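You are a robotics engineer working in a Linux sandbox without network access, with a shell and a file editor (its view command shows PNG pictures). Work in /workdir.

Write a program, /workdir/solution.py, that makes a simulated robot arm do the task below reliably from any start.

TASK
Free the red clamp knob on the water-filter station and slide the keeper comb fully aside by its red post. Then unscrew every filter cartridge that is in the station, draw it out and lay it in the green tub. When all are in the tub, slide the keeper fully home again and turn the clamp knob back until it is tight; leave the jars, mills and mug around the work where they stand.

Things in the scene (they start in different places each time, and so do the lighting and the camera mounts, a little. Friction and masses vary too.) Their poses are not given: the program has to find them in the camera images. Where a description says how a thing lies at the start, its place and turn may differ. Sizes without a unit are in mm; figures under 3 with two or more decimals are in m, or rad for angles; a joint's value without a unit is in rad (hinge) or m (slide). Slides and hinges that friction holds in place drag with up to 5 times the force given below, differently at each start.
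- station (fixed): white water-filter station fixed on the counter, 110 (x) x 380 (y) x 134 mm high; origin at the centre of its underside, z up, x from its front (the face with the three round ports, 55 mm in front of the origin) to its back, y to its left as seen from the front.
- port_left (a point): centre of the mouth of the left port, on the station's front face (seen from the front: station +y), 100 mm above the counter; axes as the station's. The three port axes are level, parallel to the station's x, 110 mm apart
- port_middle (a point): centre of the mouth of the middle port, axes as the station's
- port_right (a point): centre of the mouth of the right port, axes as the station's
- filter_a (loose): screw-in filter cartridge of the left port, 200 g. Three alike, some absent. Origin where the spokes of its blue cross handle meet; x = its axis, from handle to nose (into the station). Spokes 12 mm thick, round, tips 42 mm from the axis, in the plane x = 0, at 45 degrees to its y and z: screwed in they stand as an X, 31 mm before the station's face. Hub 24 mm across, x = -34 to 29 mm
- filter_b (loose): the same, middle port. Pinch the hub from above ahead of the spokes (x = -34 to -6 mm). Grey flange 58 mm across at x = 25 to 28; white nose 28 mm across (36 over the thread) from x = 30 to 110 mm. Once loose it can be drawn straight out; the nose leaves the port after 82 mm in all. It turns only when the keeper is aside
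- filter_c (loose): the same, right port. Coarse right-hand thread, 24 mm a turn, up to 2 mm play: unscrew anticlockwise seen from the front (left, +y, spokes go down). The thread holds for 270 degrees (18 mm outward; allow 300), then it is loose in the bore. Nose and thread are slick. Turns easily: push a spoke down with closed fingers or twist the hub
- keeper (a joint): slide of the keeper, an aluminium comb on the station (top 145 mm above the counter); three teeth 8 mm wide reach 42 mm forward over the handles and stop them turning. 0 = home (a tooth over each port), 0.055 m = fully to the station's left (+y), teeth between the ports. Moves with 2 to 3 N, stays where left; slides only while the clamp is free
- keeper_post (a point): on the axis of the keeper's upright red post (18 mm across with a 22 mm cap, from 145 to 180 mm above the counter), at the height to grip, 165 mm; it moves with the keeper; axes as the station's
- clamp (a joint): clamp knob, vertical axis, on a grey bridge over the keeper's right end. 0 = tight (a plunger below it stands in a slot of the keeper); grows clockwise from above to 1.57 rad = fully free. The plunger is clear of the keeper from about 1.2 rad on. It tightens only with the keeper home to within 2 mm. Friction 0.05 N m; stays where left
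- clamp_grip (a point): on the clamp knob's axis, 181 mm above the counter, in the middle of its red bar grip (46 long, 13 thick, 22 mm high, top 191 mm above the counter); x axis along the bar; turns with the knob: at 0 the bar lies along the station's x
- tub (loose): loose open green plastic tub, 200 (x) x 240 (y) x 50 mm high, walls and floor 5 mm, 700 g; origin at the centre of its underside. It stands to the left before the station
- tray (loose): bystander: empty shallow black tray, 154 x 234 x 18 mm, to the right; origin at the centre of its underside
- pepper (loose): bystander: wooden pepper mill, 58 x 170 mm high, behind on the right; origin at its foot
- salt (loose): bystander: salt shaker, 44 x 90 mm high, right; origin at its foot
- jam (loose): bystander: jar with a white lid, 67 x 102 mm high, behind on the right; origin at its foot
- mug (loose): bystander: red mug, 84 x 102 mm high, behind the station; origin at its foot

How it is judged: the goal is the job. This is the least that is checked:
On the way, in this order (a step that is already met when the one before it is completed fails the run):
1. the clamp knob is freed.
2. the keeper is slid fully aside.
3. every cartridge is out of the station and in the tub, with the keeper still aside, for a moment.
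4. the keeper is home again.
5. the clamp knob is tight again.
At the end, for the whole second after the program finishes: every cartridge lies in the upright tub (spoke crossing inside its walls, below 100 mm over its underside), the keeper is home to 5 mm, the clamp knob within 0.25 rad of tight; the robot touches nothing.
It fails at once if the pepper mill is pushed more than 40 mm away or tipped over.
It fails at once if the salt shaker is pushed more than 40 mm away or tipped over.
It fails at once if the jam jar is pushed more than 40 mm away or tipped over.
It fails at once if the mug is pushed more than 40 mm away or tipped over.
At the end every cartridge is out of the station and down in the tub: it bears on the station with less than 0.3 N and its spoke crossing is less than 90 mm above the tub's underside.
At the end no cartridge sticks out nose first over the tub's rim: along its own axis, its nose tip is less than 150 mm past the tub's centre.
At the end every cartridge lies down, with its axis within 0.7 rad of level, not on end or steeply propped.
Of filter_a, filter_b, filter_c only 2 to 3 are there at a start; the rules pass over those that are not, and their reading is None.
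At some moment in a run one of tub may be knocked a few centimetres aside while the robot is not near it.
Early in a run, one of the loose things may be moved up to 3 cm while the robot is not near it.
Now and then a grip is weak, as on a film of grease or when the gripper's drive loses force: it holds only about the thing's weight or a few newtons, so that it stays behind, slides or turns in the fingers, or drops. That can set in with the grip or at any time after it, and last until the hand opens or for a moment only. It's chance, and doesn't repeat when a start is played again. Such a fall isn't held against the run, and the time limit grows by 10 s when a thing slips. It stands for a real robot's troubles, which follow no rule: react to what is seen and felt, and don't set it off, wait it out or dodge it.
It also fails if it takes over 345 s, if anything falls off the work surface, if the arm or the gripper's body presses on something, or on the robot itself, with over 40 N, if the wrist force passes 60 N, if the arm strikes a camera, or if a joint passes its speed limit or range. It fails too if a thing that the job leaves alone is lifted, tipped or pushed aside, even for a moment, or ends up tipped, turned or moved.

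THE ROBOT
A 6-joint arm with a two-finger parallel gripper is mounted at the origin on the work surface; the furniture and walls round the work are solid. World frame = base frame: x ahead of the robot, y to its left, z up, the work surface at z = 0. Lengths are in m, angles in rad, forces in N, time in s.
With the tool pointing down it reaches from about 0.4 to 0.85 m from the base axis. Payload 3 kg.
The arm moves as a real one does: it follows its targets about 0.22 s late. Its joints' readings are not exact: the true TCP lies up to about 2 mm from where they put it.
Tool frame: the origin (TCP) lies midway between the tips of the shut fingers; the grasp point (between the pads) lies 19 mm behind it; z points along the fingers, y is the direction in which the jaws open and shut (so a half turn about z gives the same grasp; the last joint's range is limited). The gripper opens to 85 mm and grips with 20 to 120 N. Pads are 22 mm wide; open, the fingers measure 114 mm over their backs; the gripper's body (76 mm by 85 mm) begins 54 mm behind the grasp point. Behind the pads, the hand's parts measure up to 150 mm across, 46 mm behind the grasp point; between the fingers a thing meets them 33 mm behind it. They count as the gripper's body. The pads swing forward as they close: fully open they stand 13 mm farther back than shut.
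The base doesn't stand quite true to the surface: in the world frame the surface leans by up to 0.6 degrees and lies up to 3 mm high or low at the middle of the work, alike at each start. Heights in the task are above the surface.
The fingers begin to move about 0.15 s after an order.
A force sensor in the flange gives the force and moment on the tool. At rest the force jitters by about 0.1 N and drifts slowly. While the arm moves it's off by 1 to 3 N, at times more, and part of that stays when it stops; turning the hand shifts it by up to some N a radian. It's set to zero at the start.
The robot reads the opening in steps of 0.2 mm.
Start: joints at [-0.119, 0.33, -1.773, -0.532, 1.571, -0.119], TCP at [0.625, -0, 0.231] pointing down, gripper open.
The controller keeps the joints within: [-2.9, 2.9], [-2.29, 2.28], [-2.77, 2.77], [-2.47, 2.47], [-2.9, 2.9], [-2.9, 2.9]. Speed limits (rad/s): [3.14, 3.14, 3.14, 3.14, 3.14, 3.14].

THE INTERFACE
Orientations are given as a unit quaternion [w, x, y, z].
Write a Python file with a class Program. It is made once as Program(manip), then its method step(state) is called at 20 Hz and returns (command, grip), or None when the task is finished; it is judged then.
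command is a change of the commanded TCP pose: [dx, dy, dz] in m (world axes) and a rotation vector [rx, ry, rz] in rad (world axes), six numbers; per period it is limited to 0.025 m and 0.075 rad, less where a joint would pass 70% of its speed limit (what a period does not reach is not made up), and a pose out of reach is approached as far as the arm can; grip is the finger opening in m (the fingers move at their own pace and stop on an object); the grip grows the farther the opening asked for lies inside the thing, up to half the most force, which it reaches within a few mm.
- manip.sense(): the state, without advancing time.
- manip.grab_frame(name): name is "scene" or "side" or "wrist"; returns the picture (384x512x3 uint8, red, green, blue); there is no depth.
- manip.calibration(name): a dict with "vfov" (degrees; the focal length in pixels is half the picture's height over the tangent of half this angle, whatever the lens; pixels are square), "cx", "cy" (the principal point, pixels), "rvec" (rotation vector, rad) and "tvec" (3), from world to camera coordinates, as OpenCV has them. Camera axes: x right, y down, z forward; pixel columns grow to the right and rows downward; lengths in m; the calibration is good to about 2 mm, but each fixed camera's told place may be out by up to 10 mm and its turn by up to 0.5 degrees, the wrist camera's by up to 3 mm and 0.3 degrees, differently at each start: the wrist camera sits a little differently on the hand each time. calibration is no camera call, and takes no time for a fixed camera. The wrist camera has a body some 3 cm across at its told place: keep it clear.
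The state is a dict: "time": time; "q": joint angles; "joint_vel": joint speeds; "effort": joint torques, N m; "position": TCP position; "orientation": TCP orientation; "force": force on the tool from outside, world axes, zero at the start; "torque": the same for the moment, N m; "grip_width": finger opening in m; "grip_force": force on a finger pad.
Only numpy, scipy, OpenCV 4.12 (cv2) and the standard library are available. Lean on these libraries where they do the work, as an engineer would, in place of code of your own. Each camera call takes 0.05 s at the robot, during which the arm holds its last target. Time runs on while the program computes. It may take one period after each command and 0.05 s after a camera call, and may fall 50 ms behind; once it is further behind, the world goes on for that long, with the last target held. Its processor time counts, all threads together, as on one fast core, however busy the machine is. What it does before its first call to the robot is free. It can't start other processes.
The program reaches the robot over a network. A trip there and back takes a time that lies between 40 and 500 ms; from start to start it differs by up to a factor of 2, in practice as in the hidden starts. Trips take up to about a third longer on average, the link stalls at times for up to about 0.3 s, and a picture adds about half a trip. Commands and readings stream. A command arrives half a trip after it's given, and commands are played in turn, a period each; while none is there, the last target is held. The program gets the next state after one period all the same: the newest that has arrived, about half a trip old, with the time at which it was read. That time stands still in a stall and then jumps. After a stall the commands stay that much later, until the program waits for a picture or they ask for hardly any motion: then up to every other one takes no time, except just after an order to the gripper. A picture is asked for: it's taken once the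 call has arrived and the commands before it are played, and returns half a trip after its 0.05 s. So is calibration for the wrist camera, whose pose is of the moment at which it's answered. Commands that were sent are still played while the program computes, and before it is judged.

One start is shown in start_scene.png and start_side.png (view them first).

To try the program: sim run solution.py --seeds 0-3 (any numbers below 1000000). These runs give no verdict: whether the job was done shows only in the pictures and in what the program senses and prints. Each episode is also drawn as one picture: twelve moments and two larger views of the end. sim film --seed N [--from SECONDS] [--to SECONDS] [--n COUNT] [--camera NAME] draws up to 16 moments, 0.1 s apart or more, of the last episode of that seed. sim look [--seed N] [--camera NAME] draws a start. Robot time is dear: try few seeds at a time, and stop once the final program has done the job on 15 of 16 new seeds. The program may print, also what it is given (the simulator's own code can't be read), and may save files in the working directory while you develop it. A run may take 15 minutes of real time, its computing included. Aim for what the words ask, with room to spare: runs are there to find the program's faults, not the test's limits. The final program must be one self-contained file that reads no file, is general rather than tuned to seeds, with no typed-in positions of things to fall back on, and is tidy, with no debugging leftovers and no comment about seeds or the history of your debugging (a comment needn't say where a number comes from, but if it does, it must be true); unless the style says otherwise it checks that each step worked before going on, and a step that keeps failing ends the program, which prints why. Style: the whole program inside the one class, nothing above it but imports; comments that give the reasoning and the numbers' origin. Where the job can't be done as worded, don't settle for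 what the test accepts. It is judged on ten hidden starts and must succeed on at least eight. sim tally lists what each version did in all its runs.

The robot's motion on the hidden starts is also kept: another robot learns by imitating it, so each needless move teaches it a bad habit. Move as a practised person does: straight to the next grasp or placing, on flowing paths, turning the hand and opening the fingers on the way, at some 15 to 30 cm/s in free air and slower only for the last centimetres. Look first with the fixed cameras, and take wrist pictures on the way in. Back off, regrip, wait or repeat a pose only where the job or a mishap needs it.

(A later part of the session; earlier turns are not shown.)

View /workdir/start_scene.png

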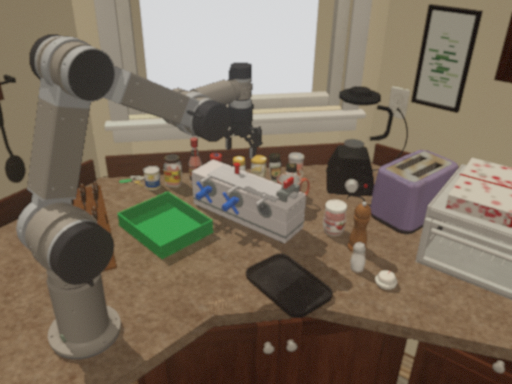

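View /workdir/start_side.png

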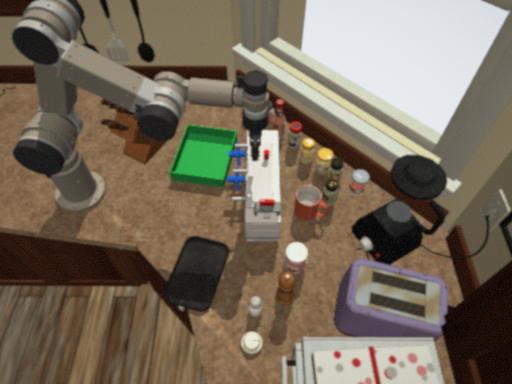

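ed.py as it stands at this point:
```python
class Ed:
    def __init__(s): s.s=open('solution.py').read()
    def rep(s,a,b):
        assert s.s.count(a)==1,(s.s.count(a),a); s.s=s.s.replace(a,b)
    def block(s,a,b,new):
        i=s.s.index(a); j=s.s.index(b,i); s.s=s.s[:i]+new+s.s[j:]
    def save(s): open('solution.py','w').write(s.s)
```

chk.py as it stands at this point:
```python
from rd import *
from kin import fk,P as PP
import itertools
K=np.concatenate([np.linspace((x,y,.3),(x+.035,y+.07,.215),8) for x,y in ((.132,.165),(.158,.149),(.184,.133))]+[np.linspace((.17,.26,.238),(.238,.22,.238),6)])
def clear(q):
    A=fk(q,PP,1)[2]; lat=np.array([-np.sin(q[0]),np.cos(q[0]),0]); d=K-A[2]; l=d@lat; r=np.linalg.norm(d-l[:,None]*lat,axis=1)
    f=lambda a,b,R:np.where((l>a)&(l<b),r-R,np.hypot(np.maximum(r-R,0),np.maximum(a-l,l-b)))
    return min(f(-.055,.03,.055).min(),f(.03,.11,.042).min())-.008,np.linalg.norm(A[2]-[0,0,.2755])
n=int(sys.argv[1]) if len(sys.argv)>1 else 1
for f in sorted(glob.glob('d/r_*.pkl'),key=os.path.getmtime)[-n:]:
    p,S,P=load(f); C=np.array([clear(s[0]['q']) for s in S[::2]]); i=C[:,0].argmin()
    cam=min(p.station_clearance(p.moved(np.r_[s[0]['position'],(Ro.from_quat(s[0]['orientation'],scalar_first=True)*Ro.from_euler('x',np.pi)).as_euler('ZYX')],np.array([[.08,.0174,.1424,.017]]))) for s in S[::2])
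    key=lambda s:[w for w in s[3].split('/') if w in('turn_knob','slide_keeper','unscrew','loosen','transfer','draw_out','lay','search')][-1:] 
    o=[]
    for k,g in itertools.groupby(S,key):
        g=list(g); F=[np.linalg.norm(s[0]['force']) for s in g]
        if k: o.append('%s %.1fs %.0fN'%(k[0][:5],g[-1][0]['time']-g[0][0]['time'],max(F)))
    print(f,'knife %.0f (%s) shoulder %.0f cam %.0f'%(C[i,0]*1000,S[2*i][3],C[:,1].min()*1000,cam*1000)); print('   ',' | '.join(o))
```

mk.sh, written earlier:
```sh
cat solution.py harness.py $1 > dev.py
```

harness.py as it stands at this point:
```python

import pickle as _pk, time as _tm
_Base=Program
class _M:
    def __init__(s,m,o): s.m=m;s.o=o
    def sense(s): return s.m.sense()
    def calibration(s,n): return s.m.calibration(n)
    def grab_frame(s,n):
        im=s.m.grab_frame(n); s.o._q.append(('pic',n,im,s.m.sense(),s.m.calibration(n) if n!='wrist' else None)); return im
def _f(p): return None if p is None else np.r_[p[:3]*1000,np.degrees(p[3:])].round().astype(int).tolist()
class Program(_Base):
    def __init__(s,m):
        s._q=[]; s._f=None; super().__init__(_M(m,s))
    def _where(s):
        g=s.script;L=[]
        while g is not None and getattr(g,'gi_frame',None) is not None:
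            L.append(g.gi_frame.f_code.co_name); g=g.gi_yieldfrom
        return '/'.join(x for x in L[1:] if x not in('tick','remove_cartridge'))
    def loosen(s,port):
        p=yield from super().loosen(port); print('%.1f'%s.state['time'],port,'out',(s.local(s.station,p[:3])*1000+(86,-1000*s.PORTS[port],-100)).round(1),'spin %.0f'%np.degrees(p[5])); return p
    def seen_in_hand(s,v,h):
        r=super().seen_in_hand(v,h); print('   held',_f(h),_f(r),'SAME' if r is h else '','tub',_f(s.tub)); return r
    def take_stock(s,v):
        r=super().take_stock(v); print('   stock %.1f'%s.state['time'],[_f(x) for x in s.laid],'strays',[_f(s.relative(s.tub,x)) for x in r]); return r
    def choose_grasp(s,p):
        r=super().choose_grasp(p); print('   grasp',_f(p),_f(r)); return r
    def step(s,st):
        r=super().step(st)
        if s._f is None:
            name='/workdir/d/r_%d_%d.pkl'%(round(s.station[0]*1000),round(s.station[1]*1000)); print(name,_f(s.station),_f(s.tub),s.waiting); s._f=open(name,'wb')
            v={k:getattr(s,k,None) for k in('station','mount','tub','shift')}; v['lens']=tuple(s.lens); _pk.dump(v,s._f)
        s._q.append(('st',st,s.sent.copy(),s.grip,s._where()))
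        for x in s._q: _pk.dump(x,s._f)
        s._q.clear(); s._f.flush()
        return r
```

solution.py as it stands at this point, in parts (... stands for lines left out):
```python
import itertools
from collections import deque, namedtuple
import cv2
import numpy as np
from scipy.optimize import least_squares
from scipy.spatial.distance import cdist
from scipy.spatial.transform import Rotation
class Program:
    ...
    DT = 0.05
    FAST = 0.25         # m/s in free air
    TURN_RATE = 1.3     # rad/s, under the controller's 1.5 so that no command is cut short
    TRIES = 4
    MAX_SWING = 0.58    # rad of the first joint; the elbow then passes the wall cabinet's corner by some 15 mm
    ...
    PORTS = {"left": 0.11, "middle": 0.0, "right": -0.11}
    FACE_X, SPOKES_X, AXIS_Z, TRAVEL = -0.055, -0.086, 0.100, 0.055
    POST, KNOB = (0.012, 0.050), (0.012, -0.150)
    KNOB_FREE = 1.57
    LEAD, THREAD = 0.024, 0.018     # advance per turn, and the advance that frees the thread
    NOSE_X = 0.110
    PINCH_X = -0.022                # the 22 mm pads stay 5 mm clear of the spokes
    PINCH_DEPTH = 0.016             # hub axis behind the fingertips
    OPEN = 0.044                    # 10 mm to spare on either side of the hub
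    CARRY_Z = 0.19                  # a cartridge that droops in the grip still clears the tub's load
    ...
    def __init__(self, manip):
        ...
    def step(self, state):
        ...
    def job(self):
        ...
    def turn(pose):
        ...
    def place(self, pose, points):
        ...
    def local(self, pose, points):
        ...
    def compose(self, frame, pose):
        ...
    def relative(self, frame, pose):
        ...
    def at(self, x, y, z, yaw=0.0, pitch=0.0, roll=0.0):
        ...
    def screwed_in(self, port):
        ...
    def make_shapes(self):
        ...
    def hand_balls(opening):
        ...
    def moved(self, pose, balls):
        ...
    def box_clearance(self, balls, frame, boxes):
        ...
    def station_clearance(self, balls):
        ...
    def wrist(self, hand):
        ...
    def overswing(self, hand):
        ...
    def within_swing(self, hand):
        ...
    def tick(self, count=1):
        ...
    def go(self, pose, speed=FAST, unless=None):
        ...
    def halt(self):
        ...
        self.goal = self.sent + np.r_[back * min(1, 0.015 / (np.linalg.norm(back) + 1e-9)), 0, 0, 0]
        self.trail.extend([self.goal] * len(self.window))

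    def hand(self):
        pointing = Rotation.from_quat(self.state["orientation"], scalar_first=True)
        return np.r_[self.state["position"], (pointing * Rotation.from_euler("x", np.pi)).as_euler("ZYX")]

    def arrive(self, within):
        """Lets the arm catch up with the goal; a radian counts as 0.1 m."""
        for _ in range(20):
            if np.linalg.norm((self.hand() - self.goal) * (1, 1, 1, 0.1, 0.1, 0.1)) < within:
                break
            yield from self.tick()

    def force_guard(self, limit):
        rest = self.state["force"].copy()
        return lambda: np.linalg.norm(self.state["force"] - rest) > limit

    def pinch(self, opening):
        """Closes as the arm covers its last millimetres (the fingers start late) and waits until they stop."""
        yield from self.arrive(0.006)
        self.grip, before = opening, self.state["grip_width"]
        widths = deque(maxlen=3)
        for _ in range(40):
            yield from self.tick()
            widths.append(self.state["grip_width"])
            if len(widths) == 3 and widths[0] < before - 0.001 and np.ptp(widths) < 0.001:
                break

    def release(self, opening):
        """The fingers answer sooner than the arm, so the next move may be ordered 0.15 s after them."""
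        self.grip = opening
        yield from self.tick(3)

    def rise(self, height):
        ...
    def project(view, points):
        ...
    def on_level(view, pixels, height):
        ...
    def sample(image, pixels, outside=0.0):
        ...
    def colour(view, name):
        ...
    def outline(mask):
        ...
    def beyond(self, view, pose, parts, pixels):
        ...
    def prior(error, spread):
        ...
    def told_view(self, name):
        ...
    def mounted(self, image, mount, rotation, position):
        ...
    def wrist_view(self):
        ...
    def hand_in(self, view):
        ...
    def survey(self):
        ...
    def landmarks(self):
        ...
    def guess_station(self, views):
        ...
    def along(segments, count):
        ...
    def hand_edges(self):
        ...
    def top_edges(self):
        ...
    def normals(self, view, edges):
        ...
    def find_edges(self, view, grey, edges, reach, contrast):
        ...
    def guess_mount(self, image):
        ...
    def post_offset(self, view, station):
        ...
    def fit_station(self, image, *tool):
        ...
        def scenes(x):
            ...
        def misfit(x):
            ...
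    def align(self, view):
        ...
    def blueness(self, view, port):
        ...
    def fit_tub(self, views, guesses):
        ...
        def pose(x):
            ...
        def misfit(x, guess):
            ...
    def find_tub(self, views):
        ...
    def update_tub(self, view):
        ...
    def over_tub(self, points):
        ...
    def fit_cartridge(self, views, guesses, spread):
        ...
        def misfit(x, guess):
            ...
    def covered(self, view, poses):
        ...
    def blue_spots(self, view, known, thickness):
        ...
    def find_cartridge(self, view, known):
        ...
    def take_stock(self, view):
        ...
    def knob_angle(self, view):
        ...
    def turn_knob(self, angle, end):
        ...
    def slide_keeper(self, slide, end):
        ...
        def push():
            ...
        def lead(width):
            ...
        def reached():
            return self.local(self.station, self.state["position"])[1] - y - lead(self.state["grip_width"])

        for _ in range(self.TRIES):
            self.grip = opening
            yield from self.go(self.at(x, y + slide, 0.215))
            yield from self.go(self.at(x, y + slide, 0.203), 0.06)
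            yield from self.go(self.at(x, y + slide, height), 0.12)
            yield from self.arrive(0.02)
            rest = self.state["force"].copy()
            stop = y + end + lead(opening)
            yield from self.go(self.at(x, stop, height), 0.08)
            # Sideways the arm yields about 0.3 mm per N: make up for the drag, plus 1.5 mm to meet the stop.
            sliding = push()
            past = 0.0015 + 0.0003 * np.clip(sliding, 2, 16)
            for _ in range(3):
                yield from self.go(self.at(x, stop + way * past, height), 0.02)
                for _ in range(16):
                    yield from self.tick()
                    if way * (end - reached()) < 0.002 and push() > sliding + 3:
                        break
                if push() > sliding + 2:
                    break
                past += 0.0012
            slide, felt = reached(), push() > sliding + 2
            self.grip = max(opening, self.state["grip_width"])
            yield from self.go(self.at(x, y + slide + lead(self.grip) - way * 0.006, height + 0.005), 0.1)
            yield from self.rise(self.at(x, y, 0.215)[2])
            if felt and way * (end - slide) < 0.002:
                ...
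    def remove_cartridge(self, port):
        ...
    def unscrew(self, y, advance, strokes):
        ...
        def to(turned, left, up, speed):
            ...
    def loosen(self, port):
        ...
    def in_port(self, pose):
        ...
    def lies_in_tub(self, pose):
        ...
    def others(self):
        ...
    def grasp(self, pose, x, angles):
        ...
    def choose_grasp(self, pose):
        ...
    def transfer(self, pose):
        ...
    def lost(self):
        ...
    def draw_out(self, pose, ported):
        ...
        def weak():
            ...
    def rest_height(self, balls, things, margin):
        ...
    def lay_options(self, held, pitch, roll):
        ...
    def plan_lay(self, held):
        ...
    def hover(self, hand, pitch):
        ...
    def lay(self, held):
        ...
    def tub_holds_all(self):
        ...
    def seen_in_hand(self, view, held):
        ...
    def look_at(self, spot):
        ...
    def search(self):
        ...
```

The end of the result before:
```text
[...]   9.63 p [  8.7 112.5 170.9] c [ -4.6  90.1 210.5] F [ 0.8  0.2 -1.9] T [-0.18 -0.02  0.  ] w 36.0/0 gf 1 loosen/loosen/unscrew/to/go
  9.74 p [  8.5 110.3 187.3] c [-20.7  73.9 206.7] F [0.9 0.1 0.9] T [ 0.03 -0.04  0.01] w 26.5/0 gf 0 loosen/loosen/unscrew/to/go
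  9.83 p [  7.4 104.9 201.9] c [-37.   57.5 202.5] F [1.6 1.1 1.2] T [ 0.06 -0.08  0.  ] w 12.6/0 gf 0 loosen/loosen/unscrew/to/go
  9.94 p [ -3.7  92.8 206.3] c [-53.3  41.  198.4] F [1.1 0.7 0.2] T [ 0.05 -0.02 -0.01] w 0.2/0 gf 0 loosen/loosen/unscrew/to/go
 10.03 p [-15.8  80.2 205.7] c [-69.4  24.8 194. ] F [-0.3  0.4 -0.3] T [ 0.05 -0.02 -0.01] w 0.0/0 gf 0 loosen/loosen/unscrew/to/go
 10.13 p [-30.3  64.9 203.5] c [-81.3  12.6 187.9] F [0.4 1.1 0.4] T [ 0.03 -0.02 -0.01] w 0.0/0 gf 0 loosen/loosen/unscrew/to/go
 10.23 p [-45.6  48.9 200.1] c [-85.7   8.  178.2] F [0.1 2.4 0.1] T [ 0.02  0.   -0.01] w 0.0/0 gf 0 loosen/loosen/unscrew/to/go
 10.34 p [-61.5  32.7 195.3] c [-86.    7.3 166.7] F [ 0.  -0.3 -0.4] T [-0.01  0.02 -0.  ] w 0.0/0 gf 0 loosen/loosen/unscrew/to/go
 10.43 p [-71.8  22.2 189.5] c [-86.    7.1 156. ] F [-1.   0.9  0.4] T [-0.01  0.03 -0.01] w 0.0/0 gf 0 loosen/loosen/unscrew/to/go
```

```bash
cd /workdir && python3 - <<'E'
from ed import Ed
e=Ed()
e.block('    def arrive(','    def force_guard','''    def wait(self, seconds, until):
        """Holds the goal until a condition is met, by the robot's clock, which stands still when the link stalls."""
        deadline = self.state["time"] + seconds
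        while self.state["time"] < deadline and not until():
            yield from self.tick()

    def arrive(self, within):
        """Lets the arm catch up with the goal; a radian counts as 0.1 m."""
        yield from self.wait(1.3, lambda: np.linalg.norm((self.hand() - self.goal) * (1, 1, 1, 0.1, 0.1, 0.1)) < within)

''')
e.block('        widths = deque(maxlen=3)','    def release','''        widths = {}

        def stopped():
            widths[self.state["time"]] = self.state["grip_width"]
            latest = list(widths.values())[-3:]
            return len(latest) == 3 and latest[0] < before - 0.001 and np.ptp(latest) < 0.001

        yield from self.wait(2.0, stopped)

''')
e.block('                for _ in range(16):','            if felt and','''                yield from self.wait(0.9, lambda: way * (end - reached()) < 0.002 and push() > sliding + 3)
                if push() > sliding + 2:
                    break
                past += 0.0012
            slide, felt = reached(), push() > sliding + 2
            yield from self.release(max(0.056, self.state["grip_width"]))
            yield from self.go(self.at(x, y + slide + lead(opening), 0.218), 0.2)
''')
e.rep("if felt and way * (end - slide) < 0.002:","if felt and way * (end - slide) < 0.003:")
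e.save()
E
sh mk.sh; sim run dev.py --seeds 110-111;  sim run dev.py --seeds 120; python3 chk.py 3
```

```text
seed 110: stopped at 0.48 s: the program stopped with an error, or used up its computing time (0.48 s)
  peaks (forces smoothed over 0.04 s; joint_speed as a share of its limit): {'wrist_N': 0.02, 'joint_speed': 0.0}
  printed:
    Traceback (most recent call last):
      File "/workdir/dev.py", line 1020, in step
        name='/workdir/d/r_%d_%d.pkl'%(round(s.station[0]*1000),round(s.station[1]*1000)); print(name,_f(s.station),_f(s.tub),s.waiting); s._f=open(name,'wb')
                                                                                                                       ^^^^^
    AttributeError: 'Program' object has no attribute 'tub'
seed 111: stopped at 0.61 s: the program stopped with an error, or used up its computing time (0.61 s)
  peaks (forces smoothed over 0.04 s; joint_speed as a share of its limit): {'wrist_N': 0.02, 'joint_speed': 0.0}
  printed:
    Traceback (most recent call last):
      File "/workdir/dev.py", line 1020, in step
        name='/workdir/d/r_%d_%d.pkl'%(round(s.station[0]*1000),round(s.station[1]*1000)); print(name,_f(s.station),_f(s.tub),s.waiting); s._f=open(name,'wb')
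                                                                                                                       ^^^^^
    AttributeError: 'Program' object has no attribute 'tub'
2 run
seed 120: ran (59.28 s, 0.76 s of it while the program computed)
  peaks (forces smoothed over 0.04 s; joint_speed as a share of its limit): {'wrist_N': 41.23, 'joint_speed': 0.44}
  printed:
    /workdir/d/r_621_-71.pkl [621, -71, 1, -19, 0, 0] [511, 179, 0, -21, 0, 0] ['left', 'middle']
    20.2 left out [-22.    1.8  -5.3] spin -1
       held [22, 0, 20, -1, -11, -1] [20, -1, 19, 0, -11, 1]  tub [502, 199, 0, -21, 0, 0]
       stock 28.4 [[-34, 81, 32, 3, 4, 44]] strays []
    39.9 middle out [-21.3   2.1  -5.2] spin -0
       held [22, -1, 20, -2, -11, 0] [20, -1, 20, -1, -11, 1]  tub [502, 199, 0, -21, 0, 0]
       stock 48.2 [[-44, 20, 37, -16, 4, 45], [-33, 81, 35, 3, 4, 44]] strays []
    Done: 2 cartridges in the tub, keeper home, clamp tight.
seed 120 drawn, picture: /workdir/pics/film_27_120.png
1 run
d/r_678_12.pkl knife 71 (transfer/lay/go) shoulder 276 cam 23
    turn_ 5.3s 23N | slide 4.0s 17N | unscr 9.5s 12N | loose 0.8s 2N | trans 2.1s 4N | draw_ 1.3s 15N | lay 4.7s 4N | unscr 10.8s 4N | loose 1.0s 3N | trans 2.1s 3N | draw_ 1.3s 14N | lay 5.5s 4N | slide 4.7s 22N | turn_ 5.2s 31N
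d/r_653_-6.pkl knife 9 (transfer/lay/go) shoulder 226 cam 24
    turn_ 5.3s 24N | slide 4.1s 14N | unscr 9.3s 16N | loose 1.0s 2N | trans 2.2s 3N | draw_ 1.3s 13N | lay 4.2s 5N | unscr 10.3s 10N | loose 0.9s 3N | trans 2.1s 3N | draw_ 1.3s 13N | lay 4.5s 5N | unscr 10.7s 5N | loose 0.8s 2N | trans 2.1s 3N | draw_ 1.3s 16N | lay 4.9s 5N | slide 4.5s 22N | turn_ 5.3s 22N
d/r_621_-71.pkl knife 45 (transfer/lay/go) shoulder 236 cam 29
    turn_ 5.6s 41N | slide 4.1s 24N | unscr 9.4s 13N | loose 0.8s 11N | trans 2.1s 3N | draw_ 1.3s 11N | lay 4.6s 4N | unscr 10.5s 3N | loose 0.9s 2N | trans 2.3s 3N | draw_ 1.3s 13N | lay 4.6s 4N | slide 4.2s 24N | turn_ 5.2s 36N
```

```bash
cd /workdir && sed -i "s/if s._f is None:$/if s._f is None and not hasattr(s,'tub'): return r\n        if s._f is None:/" harness.py && cat > probe5.py <<'E'
import pickle,numpy as np
class Program:
    def __init__(s,m): s.m=m
    def step(s,st):
        d={}
        for k in('scene','side','wrist'): d[k]=s.m.grab_frame(k); d[k+'_c']=s.m.calibration(k)
        d['st']=s.m.sense(); n='/workdir/d/s_%d.pkl'%d['wrist'].sum(); pickle.dump(d,open(n,'wb')); print(n)
E
for s in 100 109-112 126-128 131; do sim run probe5.py --seeds $s | grep -E "^seed.*:|s_" | grep -v drawn; done; python3 rd.py 2.4 6 2 d/r_621_-71.pkl; python3 rd.py 55.5 59 3 d/r_621_-71.pkl; python3 rd.py 18.5 20.5 2 d/r_621_-71.pkl
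```

```text
seed 100: ran (1.9 s)
    /workdir/d/s_57489746.pkl
seed 109: ran (2.15 s)
    /workdir/d/s_58104605.pkl
seed 110: ran (1.78 s)
    /workdir/d/s_55494747.pkl
seed 111: ran (1.91 s)
    /workdir/d/s_62257083.pkl
seed 112: ran (1.91 s)
    /workdir/d/s_58293136.pkl
seed 126: ran (2.02 s)
    /workdir/d/s_60933714.pkl
seed 127: ran (1.79 s)
    /workdir/d/s_60609619.pkl
seed 128: ran (2.04 s)
    /workdir/d/s_55336694.pkl
seed 131: ran (2.22 s)
    /workdir/d/s_52350366.pkl
  2.48 p [  14.  -149.4  194.9] c [  12. -150.  175.] F [ 1.   0.1 -0.8] T [-0.01 -0.    0.  ] w 34.1/34 gf 0 turn_knob/pinch/arrive/wait
  2.57 p [  13.4 -149.7  187.4] c [  12. -150.  175.] F [1.1 0.5 0.1] T [-0.01 -0.01 -0.  ] w 34.1/34 gf 0 turn_knob/pinch/arrive/wait
  2.67 p [  12.9 -149.8  181.5] c [  12. -150.  175.] F [ 0.3 -0.1  0.1] T [-0.01 -0.    0.  ] w 34.1/34 gf 0 turn_knob/pinch/arrive/wait
  2.77 p [  12.6 -149.9  178.2] c [  12. -150.  175.] F [ 0.  -0.5 -0. ] T [-0.01  0.01 -0.02] w 34.1/11 gf 0 turn_knob/pinch/wait
  2.88 p [  12.5 -149.9  176.8] c [  12. -150.  175.] F [ 0.1 -0.8  0.3] T [-0.01  0.   -0.  ] w 34.1/11 gf 0 turn_knob/pinch/wait
  2.95 p [  12.4 -149.9  176.3] c [  12. -150.  175.] F [ 0.  -0.5  0.3] T [-0.  0. -0.] w 34.1/11 gf 0 turn_knob/pinch/wait
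  3.07 p [  12.4 -150.   175.9] c [  12. -150.  175.] F [ 0.4 -0.1  0.5] T [-0.   -0.01 -0.  ] w 22.0/11 gf 0 turn_knob/pinch/wait
  3.17 p [  12.4 -149.8  175.9] c [  12. -150.  175.] F [-7.2  0.   8.4] T [0.01 1.49 0.02] w 11.8/11 gf 48 turn_knob/pinch/wait
  3.27 p [  12.4 -149.8  175.9] c [  12. -150.  175.] F [-7.1  0.2  8.3] T [-0.03  1.51 -0.  ] w 11.8/11 gf 48 turn_knob/go
  3.37 p [  12.4 -149.8  175.9] c [  12. -150.  175.] F [-7.   0.2  8.5] T [-0.02  1.5   0.  ] w 11.8/11 gf 48 turn_knob/go
  3.47 p [  12.4 -149.8  175.9] c [  12. -150.  175.] F [-7.3  0.1  8.2] T [-0.01  1.5   0.  ] w 11.8/11 gf 48 turn_knob/go
  3.57 p [  12.4 -149.8  175.9] c [  12. -150.  175.] F [-7.4  0.1  8.5] T [-0.01  1.5   0.02] w 11.8/11 gf 48 turn_knob/go
  3.67 p [  12.4 -149.8  175.9] c [  12. -150.  175.] F [-6.5 -1.1  7.4] T [-0.16  1.48  0.07] w 11.8/11 gf 48 turn_knob/go
  3.77 p [  12.4 -149.8  175.9] c [  12. -150.  175.] F [-7.3 -1.5  8.3] T [-0.39  1.48  0.09] w 11.8/11 gf 48 turn_knob/go
  3.83 p [  12.4 -149.8  175.9] c [  12. -150.  175.] F [-7.7 -1.6  8.1] T [-0.37  1.5   0.09] w 11.8/11 gf 48 turn_knob/go
  3.97 p [  12.4 -149.9  175.9] c [  12. -150.  175.] F [-8.6 -1.5  8.2] T [-0.4   1.68  0.09] w 11.8/11 gf 49 turn_knob/go
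  4.05 p [  12.4 -150.   175.9] c [  12. -150.  175.] F [-7.5 -2.   9.4] T [-0.4   1.86  0.1 ] w 11.8/11 gf 49 turn_knob/go
  4.17 p [  12.4 -150.   175.9] c [  12. -150.  175.] F [-9.4 -2.5  9.5] T [-0.51  2.14  0.11] w 11.8/11 gf 49 turn_knob/go
  4.28 p [  12.4 -150.1  175.9] c [  12. -150.  175.] F [-12.6  -4.9  10.2] T [-0.87  2.52  0.1 ] w 11.8/11 gf 49 turn_knob/go
  4.36 p [  12.4 -150.1  175.9] c [  12. -150.  175.] F [-14.5  -5.4  10.1] T [-1.13  2.89  0.11] w 11.8/11 gf 49 turn_knob/go
  4.47 p [  12.4 -150.1  175.9] c [  12. -150.  175.] F [-16.9  -4.8  12.2] T [-1.02  3.35  0.11] w 11.8/11 gf 49 turn_knob/go
  4.57 p [  12.4 -150.2  175.9] c [  12. -150.  175.] F [-19.4  -6.2  12.9] T [-1.24  3.98  0.13] w 11.8/11 gf 49 turn_knob/arrive/wait
  4.67 p [  12.4 -150.2  175.9] c [  12. -150.  175.] F [-22.5  -5.3  14.3] T [-0.97  4.55  0.13] w 11.8/11 gf 50 turn_knob/arrive/wait
  4.77 p [  12.3 -150.3  175.9] c [  12. -150.  175.] F [-25.5  -5.7  16.2] T [-1.13  5.28  0.15] w 11.8/11 gf 50 turn_knob/arrive/wait
  4.86 p [  12.3 -150.3  175.8] c [  12. -150.  175.] F [-24.   -6.7  21.9] T [-1.31  5.25  0.15] w 11.8/11 gf 51 turn_knob/arrive/wait
  4.96 p [  12.2 -150.3  175.8] c [  12. -150.  175.] F [-27.5  -5.2  23. ] T [-0.92  5.84  0.14] w 11.8/11 gf 51 turn_knob/arrive/wait
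  5.08 p [  12.2 -150.3  175.8] c [  12. -150.  175.] F [-30.9  -5.4  24.2] T [-0.91  6.36  0.14] w 11.8/11 gf 51 turn_knob/arrive/wait
  5.16 p [  12.2 -150.3  175.8] c [  12. -150.  175.] F [-31.2  -5.3  25.2] T [-0.91  6.54  0.13] w 11.8/36 gf 51 turn_knob/release
  5.27 p [  12.2 -150.3  175.8] c [  12. -150.  175.] F [-31.6  -5.7  25.4] T [-0.93  6.55  0.35] w 11.8/36 gf 51 turn_knob/release
  5.37 p [  12.2 -150.3  175.8] c [  12.  -150.   176.5] F [-31.3  -6.1  25.2] T [-0.96  6.48  0.5 ] w 11.8/36 gf 52 turn_knob/go
  5.47 p [  12.3 -150.2  175.7] c [  12. -150.  184.] F [-0.9 -4.8  0.2] T [-0.52  0.45  0.07] w 14.4/36 gf 1 turn_knob/go
  5.57 p [  12.3 -150.1  175.8] c [  12.  -150.   197.5] F [ 1.7 -1.8  0.3] T [-0.01  0.    0.03] w 28.9/36 gf 0 turn_knob/go
  5.67 p [  12.3 -150.1  175.8] c [  12.  -148.4  211. ] F [ 1.5 -1.8  0.3] T [-0.01 -0.01  0.03] w 36.0/36 gf 0 slide_keeper/go
  5.77 p [  10.  -149.8  175.4] c [  12.  -140.4  218.3] F [ 1.  -1.6 -1.1] T [-0.01  0.03  0.03] w 36.0/36 gf 0 slide_keeper/go
  5.87 p [  10.2 -149.8  185. ] c [  12.  -126.   219.4] F [ 1.7 -0.1  0.8] T [-0.01 -0.02  0.03] w 36.0/36 gf 0 slide_keeper/go
  5.97 p [  10.9 -150.   197. ] c [  12. -110.  219.] F [ 0.8 -1.3  0. ] T [-0.01 -0.01  0.02] w 36.0/36 gf 0 slide_keeper/go
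 55.52 p [  12.2 -150.1  175.8] c [  12. -150.  175.] F [-24.8  -0.3  25.5] T [0.19 5.08 0.03] w 11.9/11 gf 50 turn_knob/go
 55.66 p [  12.2 -150.   175.8] c [  12. -150.  175.] F [-24.    0.1  25.6] T [ 0.21  4.96 -0.  ] w 11.9/11 gf 50 turn_knob/go
 55.82 p [  12.2 -150.   175.8] c [  12. -150.  175.] F [-22.5   0.   24.7] T [ 0.28  4.63 -0.02] w 11.9/11 gf 50 turn_knob/go
 55.98 p [  12.2 -150.   175.8] c [  12. -150.  175.] F [-21.1   1.4  23.7] T [ 0.43  4.19 -0.02] w 11.9/11 gf 50 turn_knob/go
 56.12 p [  12.2 -150.   175.8] c [  12. -150.  175.] F [-17.7   1.2  23.2] T [ 0.44  3.83 -0.03] w 11.9/11 gf 50 turn_knob/go
 56.27 p [  12.2 -149.9  175.8] c [  12. -150.  175.] F [-16.9   2.3  22.6] T [ 0.45  3.52 -0.04] w 11.9/11 gf 50 turn_knob/go
 56.43 p [  12.2 -149.9  175.8] c [  12. -150.  175.] F [-15.5   0.6  23. ] T [ 0.43  3.31 -0.04] w 11.9/11 gf 50 turn_knob/arrive/wait
 56.58 p [  12.2 -149.8  175.8] c [  12. -150.  175.] F [-14.6   1.4  21.6] T [ 0.45  3.24 -0.05] w 11.9/11 gf 50 turn_knob/arrive/wait
 56.71 p [  12.2 -149.8  175.8] c [  12. -150.  175.] F [-14.3   1.6  21.5] T [ 0.45  3.28 -0.06] w 11.9/11 gf 50 turn_knob/arrive/wait
 56.88 p [  12.2 -149.7  175.8] c [  12. -150.  175.] F [-16.3   2.2  22.2] T [ 0.63  3.43 -0.04] w 11.8/11 gf 50 turn_knob/arrive/wait
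 57.03 p [  12.2 -149.7  175.8] c [  12. -150.  175.] F [-16.3   3.   22.7] T [ 0.77  3.56 -0.04] w 11.8/11 gf 50 turn_knob/arrive/wait
 57.17 p [  12.2 -149.7  175.8] c [  12. -150.  175.] F [-16.    3.6  22.4] T [ 0.82  3.57 -0.29] w 11.8/36 gf 50 turn_knob/release
 57.33 p [  12.2 -149.7  175.8] c [  12.  -150.   179.3] F [-15.6   4.   22.3] T [ 0.87  3.41 -0.47] w 11.8/36 gf 50 turn_knob/go
 57.47 p [  12.2 -149.8  175.7] c [  12.  -150.   197.5] F [ 0.8 -0.4  0.8] T [-0.   -0.01  0.01] w 30.1/36 gf 0 turn_knob/go
 57.61 p [  11.9 -149.8  175.5] c [  12.  -150.   215.7] F [1.4 0.  0.1] T [-0.01 -0.05  0.  ] w 36.0/36 gf 0 
 57.77 p [  10.4 -149.6  187.1] c [  12. -150.  220.] F [ 0.1  0.1 -0.5] T [ 0.   -0.01  0.01] w 36.0/36 gf 0 
 18.57 p [-103.5  115.1  119. ] c [-106.4  134.3  103.9] F [ 0.7 -0.4  0.4] T [-0.14 -0.03  0.01] w -0.0/0 gf 0 loosen/loosen/unscrew/to/go
 18.67 p [-104.4  121.4  117.2] c [-106.8  135.3   99.7] F [ 0.6 -1.3  0.7] T [-0.06 -0.01  0.01] w -0.0/0 gf 0 loosen/loosen/unscrew
 18.77 p [-106.2  126.5  113.1] c [-107.   135.9   97.7] F [ 1.5 -0.7  2.9] T [ 0.02 -0.18 -0.01] w -0.0/0 gf 1 loosen/loosen/unscrew/to/go
 18.87 p [-106.6  130.1  109.6] c [-107.   135.7  101.3] F [ 0.7 -1.9  2.4] T [-0.4  -0.04  0.01] w -0.0/0 gf 1 loosen/loosen/unscrew/to/go
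 18.97 p [-106.6  132.6  105.9] c [-107.   135.   112.3] F [-0.1 -0.   0.5] T [-0.06  0.    0.  ] w -0.0/0 gf 0 loosen/loosen/unscrew/to/go
 19.07 p [-106.3  134.4  102.8] c [-107.  134.  127.] F [-0.1 -0.8  2.2] T [-0.15  0.1   0.  ] w -0.0/0 gf 1 loosen/loosen/unscrew/to/go
 19.17 p [-105.9  135.5  101.7] c [-107.2  132.9  141.7] F [-1.8 -2.  10.6] T [-0.56  0.49 -0.03] w -0.0/44 gf 6 loosen/loosen/go
 19.27 p [-106.   135.6  102.1] c [-110.1  129.8  152.5] F [ 2.  -1.4  1.8] T [-0.28 -0.13  0.01] w 0.0/44 gf 2 loosen/loosen/go
 19.38 p [-107.2  135.2  107.8] c [-118.   123.1  155.9] F [ 0.7 -1.  -0.6] T [0.   0.02 0.  ] w 0.0/44 gf 0 loosen/loosen/go
 19.47 p [-107.1  135.2  118.6] c [-127.5  115.3  155.5] F [ 0.1 -0.   0.3] T [-0.   -0.01 -0.  ] w 0.0/44 gf 0 loosen/loosen/arrive/wait
 19.57 p [-107.9  134.8  132.2] c [-132.9  110.9  155.1] F [ 1.  -0.2 -1.1] T [ 0.01 -0.01  0.01] w 7.1/44 gf 0 loosen/loosen/arrive/wait
 19.67 p [-111.1  133.4  141.7] c [-134.  110.  155.] F [0.4 0.7 0.1] T [0.06 0.01 0.  ] w 20.8/44 gf 0 loosen/loosen/arrive/wait
 19.77 p [-116.8  128.7  147.9] c [-134.  110.  155.] F [-0.3 -0.   0.2] T [ 0.02 -0.02  0.01] w 35.8/44 gf 0 loosen/loosen/arrive/wait
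 19.87 p [-123.8  122.9  150.7] c [-134.  110.  155.] F [0.9 0.2 0.8] T [-0.   -0.05 -0.  ] w 43.9/44 gf 0 loosen/loosen/arrive/wait
 19.96 p [-129.   118.6  151.8] c [-134.  110.  155.] F [ 0.4 -0.6  0.3] T [-0.02 -0.05 -0.  ] w 43.9/44 gf 0 loosen/loosen/arrive/wait
 20.07 p [-132.7  115.2  152.7] c [-133.9  110.   154.8] F [ 0.1 -0.2 -0. ] T [-0.   -0.07  0.  ] w 43.9/44 gf 0 transfer/go
 20.43 p [-133.8  110.5  155.2] c [-133.   110.2  152.3] F [0.9 0.3 0.1] T [ 0.   -0.09  0.01] w 43.9/44 gf 0 transfer/go
```

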